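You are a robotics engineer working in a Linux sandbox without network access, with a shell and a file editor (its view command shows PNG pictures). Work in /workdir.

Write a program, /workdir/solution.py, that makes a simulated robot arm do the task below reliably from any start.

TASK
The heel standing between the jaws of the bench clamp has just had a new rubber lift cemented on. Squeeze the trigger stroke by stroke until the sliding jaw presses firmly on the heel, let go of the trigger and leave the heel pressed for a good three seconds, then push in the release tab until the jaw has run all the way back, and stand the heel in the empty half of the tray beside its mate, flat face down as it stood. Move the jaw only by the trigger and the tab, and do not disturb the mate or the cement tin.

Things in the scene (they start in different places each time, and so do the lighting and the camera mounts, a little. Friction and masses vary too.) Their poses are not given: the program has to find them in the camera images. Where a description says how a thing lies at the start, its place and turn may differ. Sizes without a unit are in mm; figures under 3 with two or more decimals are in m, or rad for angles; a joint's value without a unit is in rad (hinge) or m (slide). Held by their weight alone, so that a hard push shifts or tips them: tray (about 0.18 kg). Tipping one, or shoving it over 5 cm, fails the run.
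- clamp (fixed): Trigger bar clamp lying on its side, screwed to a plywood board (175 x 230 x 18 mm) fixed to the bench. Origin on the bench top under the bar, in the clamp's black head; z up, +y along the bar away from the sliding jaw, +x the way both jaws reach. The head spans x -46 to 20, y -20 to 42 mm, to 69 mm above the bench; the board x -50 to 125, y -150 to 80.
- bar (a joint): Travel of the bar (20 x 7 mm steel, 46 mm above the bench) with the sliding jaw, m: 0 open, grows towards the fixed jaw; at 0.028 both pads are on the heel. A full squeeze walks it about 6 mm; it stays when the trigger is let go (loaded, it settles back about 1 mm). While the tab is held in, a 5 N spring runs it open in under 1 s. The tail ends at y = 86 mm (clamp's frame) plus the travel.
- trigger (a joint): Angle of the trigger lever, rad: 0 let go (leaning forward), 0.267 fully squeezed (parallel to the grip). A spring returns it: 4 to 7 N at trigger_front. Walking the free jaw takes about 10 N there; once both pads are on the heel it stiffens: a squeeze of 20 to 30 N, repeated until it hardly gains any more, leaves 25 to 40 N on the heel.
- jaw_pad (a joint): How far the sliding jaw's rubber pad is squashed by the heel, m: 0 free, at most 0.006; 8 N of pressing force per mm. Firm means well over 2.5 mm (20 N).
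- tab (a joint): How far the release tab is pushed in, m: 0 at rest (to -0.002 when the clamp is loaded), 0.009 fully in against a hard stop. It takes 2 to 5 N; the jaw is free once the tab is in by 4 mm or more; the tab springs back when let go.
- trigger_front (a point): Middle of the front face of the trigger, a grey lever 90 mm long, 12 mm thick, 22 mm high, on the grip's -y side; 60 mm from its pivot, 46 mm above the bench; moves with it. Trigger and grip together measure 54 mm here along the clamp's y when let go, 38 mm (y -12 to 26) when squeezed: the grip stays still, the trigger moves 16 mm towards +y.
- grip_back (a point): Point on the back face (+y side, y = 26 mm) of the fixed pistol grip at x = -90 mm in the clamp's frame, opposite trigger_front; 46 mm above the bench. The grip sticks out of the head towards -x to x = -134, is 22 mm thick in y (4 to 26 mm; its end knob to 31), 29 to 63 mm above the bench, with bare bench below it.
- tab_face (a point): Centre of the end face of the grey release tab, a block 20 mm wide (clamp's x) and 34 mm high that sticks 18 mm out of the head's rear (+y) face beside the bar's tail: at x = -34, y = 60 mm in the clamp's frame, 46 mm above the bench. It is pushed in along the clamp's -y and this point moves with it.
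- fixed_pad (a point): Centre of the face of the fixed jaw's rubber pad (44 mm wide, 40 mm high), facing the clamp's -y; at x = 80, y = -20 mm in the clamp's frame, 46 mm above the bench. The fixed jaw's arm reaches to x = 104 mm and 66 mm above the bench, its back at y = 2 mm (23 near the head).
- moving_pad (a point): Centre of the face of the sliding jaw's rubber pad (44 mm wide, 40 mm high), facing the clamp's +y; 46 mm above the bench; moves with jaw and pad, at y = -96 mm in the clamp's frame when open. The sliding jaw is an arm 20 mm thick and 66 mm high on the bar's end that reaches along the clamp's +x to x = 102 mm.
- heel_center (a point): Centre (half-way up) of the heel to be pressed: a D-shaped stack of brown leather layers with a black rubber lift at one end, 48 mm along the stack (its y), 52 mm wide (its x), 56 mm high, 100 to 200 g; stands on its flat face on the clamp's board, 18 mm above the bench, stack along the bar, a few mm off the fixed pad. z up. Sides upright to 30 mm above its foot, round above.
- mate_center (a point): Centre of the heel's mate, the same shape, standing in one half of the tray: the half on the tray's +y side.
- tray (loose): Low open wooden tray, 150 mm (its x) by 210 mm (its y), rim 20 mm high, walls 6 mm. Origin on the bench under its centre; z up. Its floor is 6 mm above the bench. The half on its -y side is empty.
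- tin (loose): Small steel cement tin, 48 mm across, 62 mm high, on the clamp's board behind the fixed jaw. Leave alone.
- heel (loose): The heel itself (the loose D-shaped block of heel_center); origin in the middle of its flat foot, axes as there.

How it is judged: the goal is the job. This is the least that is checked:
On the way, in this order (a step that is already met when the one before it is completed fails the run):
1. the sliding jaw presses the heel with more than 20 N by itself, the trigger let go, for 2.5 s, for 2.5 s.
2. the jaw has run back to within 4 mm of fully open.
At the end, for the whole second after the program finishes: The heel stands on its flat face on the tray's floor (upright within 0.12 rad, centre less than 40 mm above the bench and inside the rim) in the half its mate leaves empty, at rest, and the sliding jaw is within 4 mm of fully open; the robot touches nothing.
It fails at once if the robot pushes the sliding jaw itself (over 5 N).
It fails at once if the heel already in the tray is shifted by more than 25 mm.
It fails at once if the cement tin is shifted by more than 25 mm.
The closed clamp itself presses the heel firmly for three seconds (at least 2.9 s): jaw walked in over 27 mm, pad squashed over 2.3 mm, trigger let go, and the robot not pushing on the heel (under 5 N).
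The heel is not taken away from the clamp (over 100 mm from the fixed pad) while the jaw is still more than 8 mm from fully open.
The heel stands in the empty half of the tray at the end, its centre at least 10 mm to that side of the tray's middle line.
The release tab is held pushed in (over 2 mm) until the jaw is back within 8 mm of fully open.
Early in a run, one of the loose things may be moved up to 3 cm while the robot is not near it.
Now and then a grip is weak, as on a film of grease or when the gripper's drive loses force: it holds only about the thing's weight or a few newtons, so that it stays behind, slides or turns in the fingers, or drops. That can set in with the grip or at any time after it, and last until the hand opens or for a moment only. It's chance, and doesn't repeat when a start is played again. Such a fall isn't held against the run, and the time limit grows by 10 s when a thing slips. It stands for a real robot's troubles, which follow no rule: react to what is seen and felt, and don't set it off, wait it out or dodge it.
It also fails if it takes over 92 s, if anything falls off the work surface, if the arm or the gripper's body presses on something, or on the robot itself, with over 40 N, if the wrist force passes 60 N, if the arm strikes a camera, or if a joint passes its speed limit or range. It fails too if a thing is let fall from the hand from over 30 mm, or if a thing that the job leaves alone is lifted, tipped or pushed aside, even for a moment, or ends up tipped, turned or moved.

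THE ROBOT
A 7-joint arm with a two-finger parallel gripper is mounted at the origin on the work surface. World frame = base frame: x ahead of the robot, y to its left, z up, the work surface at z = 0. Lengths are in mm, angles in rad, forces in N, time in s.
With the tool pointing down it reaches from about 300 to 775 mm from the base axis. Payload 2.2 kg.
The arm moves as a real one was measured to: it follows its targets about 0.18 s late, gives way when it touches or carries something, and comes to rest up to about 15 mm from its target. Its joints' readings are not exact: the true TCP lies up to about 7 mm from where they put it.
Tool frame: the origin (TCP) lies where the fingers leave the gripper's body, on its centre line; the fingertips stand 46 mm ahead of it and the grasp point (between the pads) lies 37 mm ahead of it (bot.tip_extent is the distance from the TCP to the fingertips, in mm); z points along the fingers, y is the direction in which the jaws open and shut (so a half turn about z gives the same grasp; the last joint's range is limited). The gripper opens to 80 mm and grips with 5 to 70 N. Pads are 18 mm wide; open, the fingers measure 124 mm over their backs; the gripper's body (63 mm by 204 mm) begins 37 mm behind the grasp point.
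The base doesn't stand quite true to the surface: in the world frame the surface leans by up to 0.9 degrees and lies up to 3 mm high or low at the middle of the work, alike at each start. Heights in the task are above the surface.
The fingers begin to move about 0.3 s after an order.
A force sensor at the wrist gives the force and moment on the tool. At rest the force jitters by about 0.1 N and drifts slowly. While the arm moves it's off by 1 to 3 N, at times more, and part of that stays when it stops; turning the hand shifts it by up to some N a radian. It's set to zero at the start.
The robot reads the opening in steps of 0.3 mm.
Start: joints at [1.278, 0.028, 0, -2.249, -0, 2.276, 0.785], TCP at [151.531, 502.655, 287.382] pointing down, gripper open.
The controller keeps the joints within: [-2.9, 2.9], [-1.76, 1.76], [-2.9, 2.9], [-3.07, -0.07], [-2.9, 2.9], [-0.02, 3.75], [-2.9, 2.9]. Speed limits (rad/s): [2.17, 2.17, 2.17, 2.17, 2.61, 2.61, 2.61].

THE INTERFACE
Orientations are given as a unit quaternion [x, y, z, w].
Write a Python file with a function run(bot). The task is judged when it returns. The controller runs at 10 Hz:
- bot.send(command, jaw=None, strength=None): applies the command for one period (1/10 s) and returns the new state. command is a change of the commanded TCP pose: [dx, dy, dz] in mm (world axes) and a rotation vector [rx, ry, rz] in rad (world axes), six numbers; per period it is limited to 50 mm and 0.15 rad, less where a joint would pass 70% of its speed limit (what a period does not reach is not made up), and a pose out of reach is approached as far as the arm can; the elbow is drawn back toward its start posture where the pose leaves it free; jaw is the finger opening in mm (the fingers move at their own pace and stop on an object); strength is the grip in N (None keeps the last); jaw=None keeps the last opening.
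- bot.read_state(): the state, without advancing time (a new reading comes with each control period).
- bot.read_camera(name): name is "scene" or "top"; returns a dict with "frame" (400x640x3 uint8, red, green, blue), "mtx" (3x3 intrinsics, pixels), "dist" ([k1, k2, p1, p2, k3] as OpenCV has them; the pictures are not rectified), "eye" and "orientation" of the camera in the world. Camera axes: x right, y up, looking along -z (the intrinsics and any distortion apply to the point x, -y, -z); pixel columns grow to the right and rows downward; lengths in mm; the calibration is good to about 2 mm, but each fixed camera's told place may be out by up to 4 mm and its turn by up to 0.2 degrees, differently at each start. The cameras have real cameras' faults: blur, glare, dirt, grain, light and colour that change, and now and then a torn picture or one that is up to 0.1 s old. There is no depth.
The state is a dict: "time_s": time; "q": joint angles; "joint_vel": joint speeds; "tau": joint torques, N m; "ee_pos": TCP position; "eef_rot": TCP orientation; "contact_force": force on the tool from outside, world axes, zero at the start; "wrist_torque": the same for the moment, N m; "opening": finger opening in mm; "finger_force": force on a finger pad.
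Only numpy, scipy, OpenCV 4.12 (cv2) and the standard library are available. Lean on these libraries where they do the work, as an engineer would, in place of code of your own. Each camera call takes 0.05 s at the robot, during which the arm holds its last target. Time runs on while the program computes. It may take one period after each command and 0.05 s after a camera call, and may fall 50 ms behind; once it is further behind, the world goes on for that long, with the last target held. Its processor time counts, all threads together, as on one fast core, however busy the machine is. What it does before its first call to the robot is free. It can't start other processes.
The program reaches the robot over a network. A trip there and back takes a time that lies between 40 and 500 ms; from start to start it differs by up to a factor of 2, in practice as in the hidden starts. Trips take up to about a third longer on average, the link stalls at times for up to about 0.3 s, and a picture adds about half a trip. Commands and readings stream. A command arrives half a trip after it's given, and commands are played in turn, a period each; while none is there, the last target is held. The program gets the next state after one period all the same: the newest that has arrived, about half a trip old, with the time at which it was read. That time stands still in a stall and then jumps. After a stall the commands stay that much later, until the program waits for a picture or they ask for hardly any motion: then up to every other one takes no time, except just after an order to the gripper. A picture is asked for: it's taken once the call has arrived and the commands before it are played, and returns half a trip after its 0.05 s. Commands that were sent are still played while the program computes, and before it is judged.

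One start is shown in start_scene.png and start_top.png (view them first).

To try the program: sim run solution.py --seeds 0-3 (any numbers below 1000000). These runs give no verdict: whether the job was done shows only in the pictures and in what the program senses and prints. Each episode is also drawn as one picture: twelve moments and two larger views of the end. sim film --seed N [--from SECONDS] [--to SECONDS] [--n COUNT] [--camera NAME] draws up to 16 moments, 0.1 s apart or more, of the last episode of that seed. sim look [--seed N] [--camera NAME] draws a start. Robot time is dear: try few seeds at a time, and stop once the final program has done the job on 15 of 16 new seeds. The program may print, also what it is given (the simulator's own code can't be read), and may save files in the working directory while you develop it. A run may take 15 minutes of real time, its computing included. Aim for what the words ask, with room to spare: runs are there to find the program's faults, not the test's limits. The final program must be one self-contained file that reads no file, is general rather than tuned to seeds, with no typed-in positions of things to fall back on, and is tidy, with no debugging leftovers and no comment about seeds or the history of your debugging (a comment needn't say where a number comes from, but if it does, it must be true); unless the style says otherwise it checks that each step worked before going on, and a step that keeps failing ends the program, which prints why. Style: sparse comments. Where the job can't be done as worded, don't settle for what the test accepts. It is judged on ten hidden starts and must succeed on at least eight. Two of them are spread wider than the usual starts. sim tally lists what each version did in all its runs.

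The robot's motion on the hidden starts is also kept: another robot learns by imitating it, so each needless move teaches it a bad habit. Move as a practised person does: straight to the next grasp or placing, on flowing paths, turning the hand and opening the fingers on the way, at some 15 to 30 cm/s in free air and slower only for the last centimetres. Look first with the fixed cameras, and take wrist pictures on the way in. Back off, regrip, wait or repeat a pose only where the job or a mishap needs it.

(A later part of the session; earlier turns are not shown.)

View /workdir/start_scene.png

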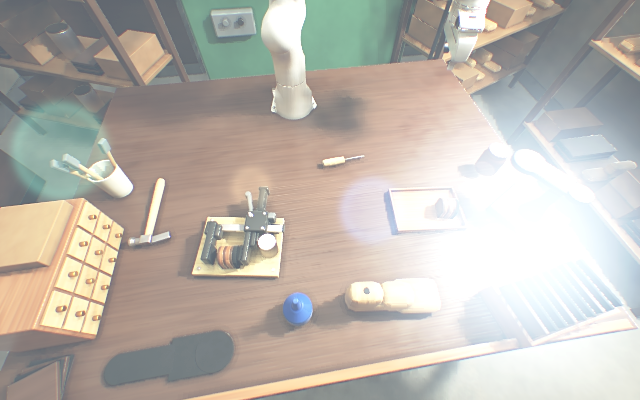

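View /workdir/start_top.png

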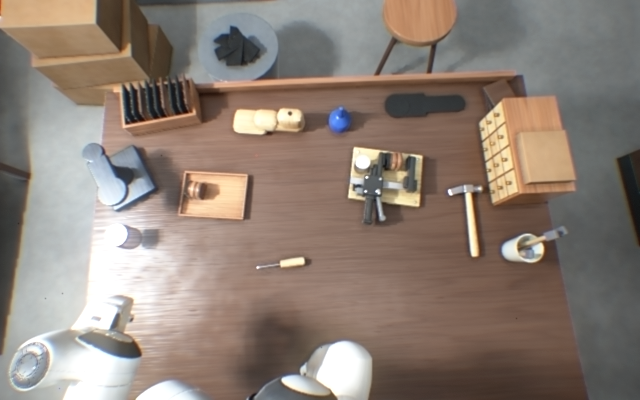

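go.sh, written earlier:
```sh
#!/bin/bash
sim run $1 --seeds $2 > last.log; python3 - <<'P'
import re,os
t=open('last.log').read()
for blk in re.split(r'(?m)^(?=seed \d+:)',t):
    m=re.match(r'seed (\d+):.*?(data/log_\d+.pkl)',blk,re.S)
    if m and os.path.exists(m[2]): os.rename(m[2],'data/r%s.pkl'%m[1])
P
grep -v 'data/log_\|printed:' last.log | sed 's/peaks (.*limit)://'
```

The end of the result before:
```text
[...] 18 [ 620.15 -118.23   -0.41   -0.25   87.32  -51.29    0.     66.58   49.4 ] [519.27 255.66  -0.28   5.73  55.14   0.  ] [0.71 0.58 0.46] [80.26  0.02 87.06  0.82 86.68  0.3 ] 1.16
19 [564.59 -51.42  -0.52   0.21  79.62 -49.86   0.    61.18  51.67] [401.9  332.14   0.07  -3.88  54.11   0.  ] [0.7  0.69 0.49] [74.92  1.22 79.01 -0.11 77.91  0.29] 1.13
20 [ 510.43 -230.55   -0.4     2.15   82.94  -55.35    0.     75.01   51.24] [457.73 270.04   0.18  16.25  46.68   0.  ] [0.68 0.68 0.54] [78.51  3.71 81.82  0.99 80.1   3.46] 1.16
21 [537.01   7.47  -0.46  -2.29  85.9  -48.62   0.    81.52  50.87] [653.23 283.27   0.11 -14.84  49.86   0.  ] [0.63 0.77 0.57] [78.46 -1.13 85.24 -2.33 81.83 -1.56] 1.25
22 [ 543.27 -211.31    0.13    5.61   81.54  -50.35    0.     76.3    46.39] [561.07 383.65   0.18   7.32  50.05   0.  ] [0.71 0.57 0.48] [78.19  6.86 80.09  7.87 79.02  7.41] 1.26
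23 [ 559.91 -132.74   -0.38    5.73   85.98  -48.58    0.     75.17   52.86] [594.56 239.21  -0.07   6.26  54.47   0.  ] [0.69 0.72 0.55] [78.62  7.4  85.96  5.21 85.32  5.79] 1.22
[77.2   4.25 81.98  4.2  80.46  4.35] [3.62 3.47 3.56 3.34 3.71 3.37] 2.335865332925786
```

```bash
cd /workdir; ./go.sh dev.py 6-11
```

```text
seed 6: ran (31.36 s, 1.86 s of it while the program computed)
   {'wrist_N': 13.39, 'joint_speed': 0.52}
    0.8 align (array([ 546.78, -148.16,   -0.08,    3.71,   89.05,  -49.58,    0.  ,   73.17,   52.97]), array([562.97, 355.29,   0.18, -23.77,  53.77,   0.  ]))
    4.7 straddle (array([0.27, 0.74, 0.93]), '', array([ 0.97,  0.15, -0.74]))
    13.8 pump (45.3, array([-85.84,   3.35,  42.62]), array([-0.19, -2.34,  4.  ]))
    16.7 vary (3, 31.8)
    16.8 vary (4, 86.8)
    19.6 vary (3, -0.1)
    19.6 release_jaw (array([-36.16, 110.23,  47.53]), array([-1.22, 10.95,  0.76]))
    22.6 straddle (array([-0.43,  0.2 ,  4.93]), '', array([ 0.9 , -2.64,  2.38]))
    23.4 pick (True, 51.6, array([-1.95,  0.57,  2.08]), array([563.88, 354.83,   0.18, -25.19,  54.11,   0.  ]), array([1.57, 0.  , 3.14]))
    27.1 carry (True, 51.6, array([  0.87, -48.94,  29.7 ]), array([-1.85, -0.3 ,  1.43]))
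       classes [1.66 0.85 1.35 1.38 1.35]
    30.0 find_heel (array([ 11.26, -58.93,  29.  ]), array([0., 0., 1.]), array([-0.59, -0.81,  0.  ]))
    done: the heel was pressed and stands in the tray
seed 7: ran (30.04 s, 1.66 s of it while the program computed)
   {'wrist_N': 12.65, 'joint_speed': 0.54}
    0.8 align (array([602.51, -19.5 ,  -0.36,   1.4 ,  81.4 , -49.67,   0.  ,  76.02,  52.82]), array([478.4 , 220.31,   0.03,  30.46,  54.23,   0.  ]))
    4.2 straddle (array([-0.06,  0.42,  1.4 ]), '', array([ 1.3 ,  1.26, -0.36]))
    13.4 pump (45.6, array([-85.5 ,   3.2 ,  37.39]), array([-0.5 , -1.31,  4.  ]))
    16.5 vary (3, 31.8)
    16.6 vary (4, 78.4)
    19.2 vary (3, 0.5)
    19.2 release_jaw (array([-36.32, 106.95,  51.93]), array([ 3.89,  7.27, -1.15]))
    22.2 straddle (array([-0.85, -0.25,  1.66]), '', array([ 1.19, -2.28, -0.8 ]))
    23.0 pick (True, 51.6, array([-2.15,  0.23,  3.12]), array([477.84, 220.57,   0.03,  30.18,  56.78,   0.  ]), array([1.57, 0.  , 3.14]))
    26.0 carry (True, 51.6, array([ -0.54, -48.64,  28.76]), array([-2.46, -0.04,  2.67]))
       classes [0.75 0.08 0.35 0.5  0.5 ]
    28.7 find_heel (array([ -1.77, -56.6 ,  28.04]), array([0., 0., 1.]), array([-0.92, -0.38,  0.  ]))
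    done: the heel was pressed and stands in the tray
seed 8: ran (29.34 s, 1.77 s of it while the program computed)
   {'wrist_N': 10.85, 'joint_speed': 0.52}
    0.8 align (array([ 542.32, -104.32,    0.03,    9.06,   85.82,  -52.25,    0.  ,   65.21,   48.8 ]), array([495.67, 276.85,  -0.05, -14.03,  56.5 ,   0.  ]))
    4.5 straddle (array([0.17, 0.65, 1.23]), '', array([ 0.84,  0.2 , -0.91]))
    12.2 pump (45.9, array([-86.5 ,   3.05,  42.07]), array([ 0.07, -2.21,  4.  ]))
    15.1 vary (3, 31.7)
    15.2 vary (4, 83.6)
    17.8 vary (3, 0.6)
    17.8 release_jaw (array([-36.26, 110.3 ,  47.57]), array([-3.58, 12.89,  0.23]))
    20.9 straddle (array([-0.13,  0.54,  1.27]), '', array([ 1.08, -2.47,  2.12]))
    21.7 pick (True, 51.6, array([-1.92,  0.26,  3.12]), array([494.93, 276.78,  -0.05, -13.82,  56.81,   0.  ]), array([1.57, 0.  , 3.14]))
    25.1 carry (True, 51.6, array([  1.13, -48.36,  30.85]), array([-2.68, -1.85,  6.73]))
       classes [1.81 0.87 1.05 1.49 1.55]
    28.0 find_heel (array([  8.26, -51.01,  35.96]), array([-0.08,  0.  ,  1.  ]), array([1.  , 0.  , 0.08]))
    done: the heel was pressed and stands in the tray
seed 9: ran (66.03 s, 6.0 s of it while the program computed)
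   {'wrist_N': 27.73, 'joint_speed': 0.7}
    1.0 align (array([516.59, -78.13,  -0.11,   2.93,  80.77, -52.13,   0.  ,  80.68,  50.41]), array([354.32, 241.07,   0.17, -11.54,  57.28,   0.  ]))
    4.6 straddle (array([0.2 , 0.3 , 1.54]), '', array([ 0.71, -0.08, -0.66]))
    13.8 pump (45.6, array([-83.79,   3.2 ,  41.18]), array([-0.58, -4.99,  4.  ]))
    16.8 vary (3, 29.4)
    16.8 vary (4, 82.8)
    19.8 vary (3, -0.9)
    19.8 release_jaw (array([-37.42, 107.3 ,  52.05]), array([ 0.07, 10.89, -0.58]))
    22.7 straddle (array([-0.09, -0.13,  3.15]), '', array([ 1.08, -2.45,  0.02]))
    23.5 pick (True, 51.6, array([-1.78,  0.97,  2.72]), array([354.19, 240.94,   0.17, -10.31,  57.44,   0.  ]), array([1.57, 0.  , 3.14]))
    26.8 carry (True, 51.6, array([ -0.11, -48.77,  29.3 ]), array([-3.06, -0.97,  7.42]))
       classes [1.83 1.1  1.38 1.37 1.73]
    29.8 find_heel (array([-13.67, -79.87,  35.96]), array([-0.02,  0.08,  1.  ]), array([0.95, 0.31, 0.  ]))
       classes [1.67 0.99 1.49 1.59 1.75]
    32.9 find_heel (array([-16.79, -80.3 ,  32.96]), array([ 1.  ,  0.02, -0.08]), array([-0.08,  0.31, -0.95]))
    39.7 straddle (array([-2.58, -0.77,  1.78]), 'sidestep', array([ -1.65,  15.  , -14.92]))
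    41.2 pick (False, 30.0, array([-2.64,  1.09,  3.41]), array([354.19, 240.94,   0.17, -10.31,  57.44,   0.  ]), array([ 3.14, -0.96,  3.14]))
       classes [2.21 1.33 2.34 2.14 2.11]
    46.6 find_heel (array([ 41.58, -70.96,  36.92]), array([ 0.07, -1.  ,  0.04]), array([-0.89, -0.08, -0.46]))
    49.4 straddle (array([-3.53,  0.22, -1.77]), '', array([ 5.33, 14.96, 15.  ]))
    50.9 pick (False, 30.0, array([-0.47, -1.08, -1.19]), array([354.19, 240.94,   0.17, -10.31,  57.44,   0.  ]), array([-1.57,  0.79,  3.14]))
       classes [2.56 1.06 2.5  2.42 2.34]
    56.1 find_heel (array([ 47.44, -68.9 ,  28.04]), array([0., 0., 1.]), array([-0.46,  0.89,  0.  ]))
    59.3 straddle (array([1.24, 6.31, 5.5 ]), 'sidestep', array([-1.31, -0.39, 15.  ]))
    60.1 pick (True, 53.7, array([-0.99,  2.28, 14.63]), array([354.19, 240.94,   0.17, -10.31,  57.44,   0.  ]), array([3.14, 0.35, 3.14]))
    61.6 carry (True, 53.7, array([ -5.54, -53.72,  44.45]), array([-3.73, -1.93, 17.6 ]))
       classes [1.01 0.64 0.46 0.77 0.69]
    64.7 find_heel (array([  4.  , -27.97,  28.04]), array([0., 0., 1.]), array([-0.44, -0.9 ,  0.  ]))
    done: the heel was pressed and stands in the tray
seed 10: ran (49.03 s, 3.9 s of it while the program computed)
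   {'wrist_N': 13.25, 'joint_speed': 0.7}
    0.9 align (array([ 594.51, -174.22,   -0.14,    7.09,   83.01,  -53.83,    0.  ,   64.84,   54.6 ]), array([432.69, 244.82,   0.26, -21.31,  52.6 ,   0.  ]))
    4.9 straddle (array([0.38, 1.08, 2.44]), '', array([ 1.52,  0.65, -0.47]))
    12.7 pump (45.3, array([-85.6 ,   3.35,  41.83]), array([-0.63, -4.45,  4.  ]))
    15.7 vary (3, 32.1)
    15.7 vary (4, 81.4)
    18.5 vary (3, 0.8)
    18.5 release_jaw (array([-35.94, 110.47,  48.22]), array([ 1.21,  9.56, -0.4 ]))
    21.4 straddle (array([-0.68, -0.55,  4.57]), '', array([ 1.19, -2.6 ,  1.07]))
    22.2 pick (True, 51.6, array([-1.87,  0.23,  1.96]), array([432.  , 245.56,   0.26, -19.46,  53.64,   0.  ]), array([1.57, 0.  , 3.14]))
    25.9 carry (True, 51.6, array([  0.31, -48.67,  29.41]), array([-2.93, -1.91,  7.65]))
       classes [1.68 0.94 1.47 1.33 1.33]
    28.8 find_heel (array([ -2.05, -81.02,  32.96]), array([-0.05,  0.15,  0.99]), array([0.97, 0.23, 0.01]))
       classes [2.89 1.63 2.89 2.76 2.74]
    32.1 find_heel (array([ -7.75, -75.5 ,  26.12]), array([ 0.13, -0.98, -0.13]), array([ 0.31,  0.16, -0.94]))
    40.6 straddle (array([ -1.46, -14.85,   7.27]), 'sidestep', array([ -0.5 ,  15.  , -12.38]))
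    42.2 pick (False, 30.0, array([ 0.82, -1.58,  0.07]), array([432.  , 245.56,   0.26, -19.46,  53.64,   0.  ]), array([ 1.57, -0.96,  3.14]))
       classes [1.91 1.24 2.04 2.07 1.9 ]
    47.6 find_heel (array([111.09, -82.33,  21.08]), array([-1., -0.,  0.]), array([-0.  ,  0.59, -0.81]))
    stopped: the heel lies where the hand cannot pick it up
seed 11: ran (31.7 s, 1.67 s of it while the program computed)
   {'wrist_N': 15.53, 'joint_speed': 0.55}
    0.9 align (array([537.71, -63.3 ,  -0.56,  -1.73,  81.75, -50.99,   0.  ,  82.4 ,  52.28]), array([416.29, 350.63,   0.17,  10.81,  54.06,   0.  ]))
    4.3 straddle (array([-0.09,  0.4 ,  0.64]), '', array([ 1.09,  0.49, -0.72]))
    14.8 pump (45.6, array([-86.84,   3.2 ,  35.01]), array([0.37, 0.6 , 4.  ]))
    17.6 vary (3, 29.4)
    17.7 vary (4, 75.6)
    20.4 vary (3, 0.5)
    20.5 release_jaw (array([-36.98, 106.73,  52.55]), array([ 4.97,  9.38, -0.29]))
    23.4 straddle (array([-0.31,  0.21,  0.25]), '', array([ 0.8 , -2.66, -2.11]))
    24.2 pick (True, 51.6, array([-1.86,  0.45,  2.37]), array([415.06, 351.09,   0.18,  10.44,  53.74,   0.  ]), array([1.57, 0.  , 3.14]))
    27.9 carry (True, 51.6, array([  1.03, -48.36,  26.25]), array([-1.5 , -1.85,  7.89]))
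       classes [1.48 0.85 1.06 1.15 1.28]
    30.4 find_heel (array([-16.  , -74.68,  29.  ]), array([0., 0., 1.]), array([0.85, 0.52, 0.  ]))
    done: the heel was pressed and stands in the tray
seed 6 drawn, picture: /workdir/pics/film_45_6.png
seed 7 drawn, picture: /workdir/pics/film_45_7.png
seed 8 drawn, picture: /workdir/pics/film_45_8.png
seed 9 drawn, picture: /workdir/pics/film_45_9.png
seed 10 drawn, picture: /workdir/pics/film_45_10.png
seed 11 drawn, picture: /workdir/pics/film_45_11.png
6 run
```

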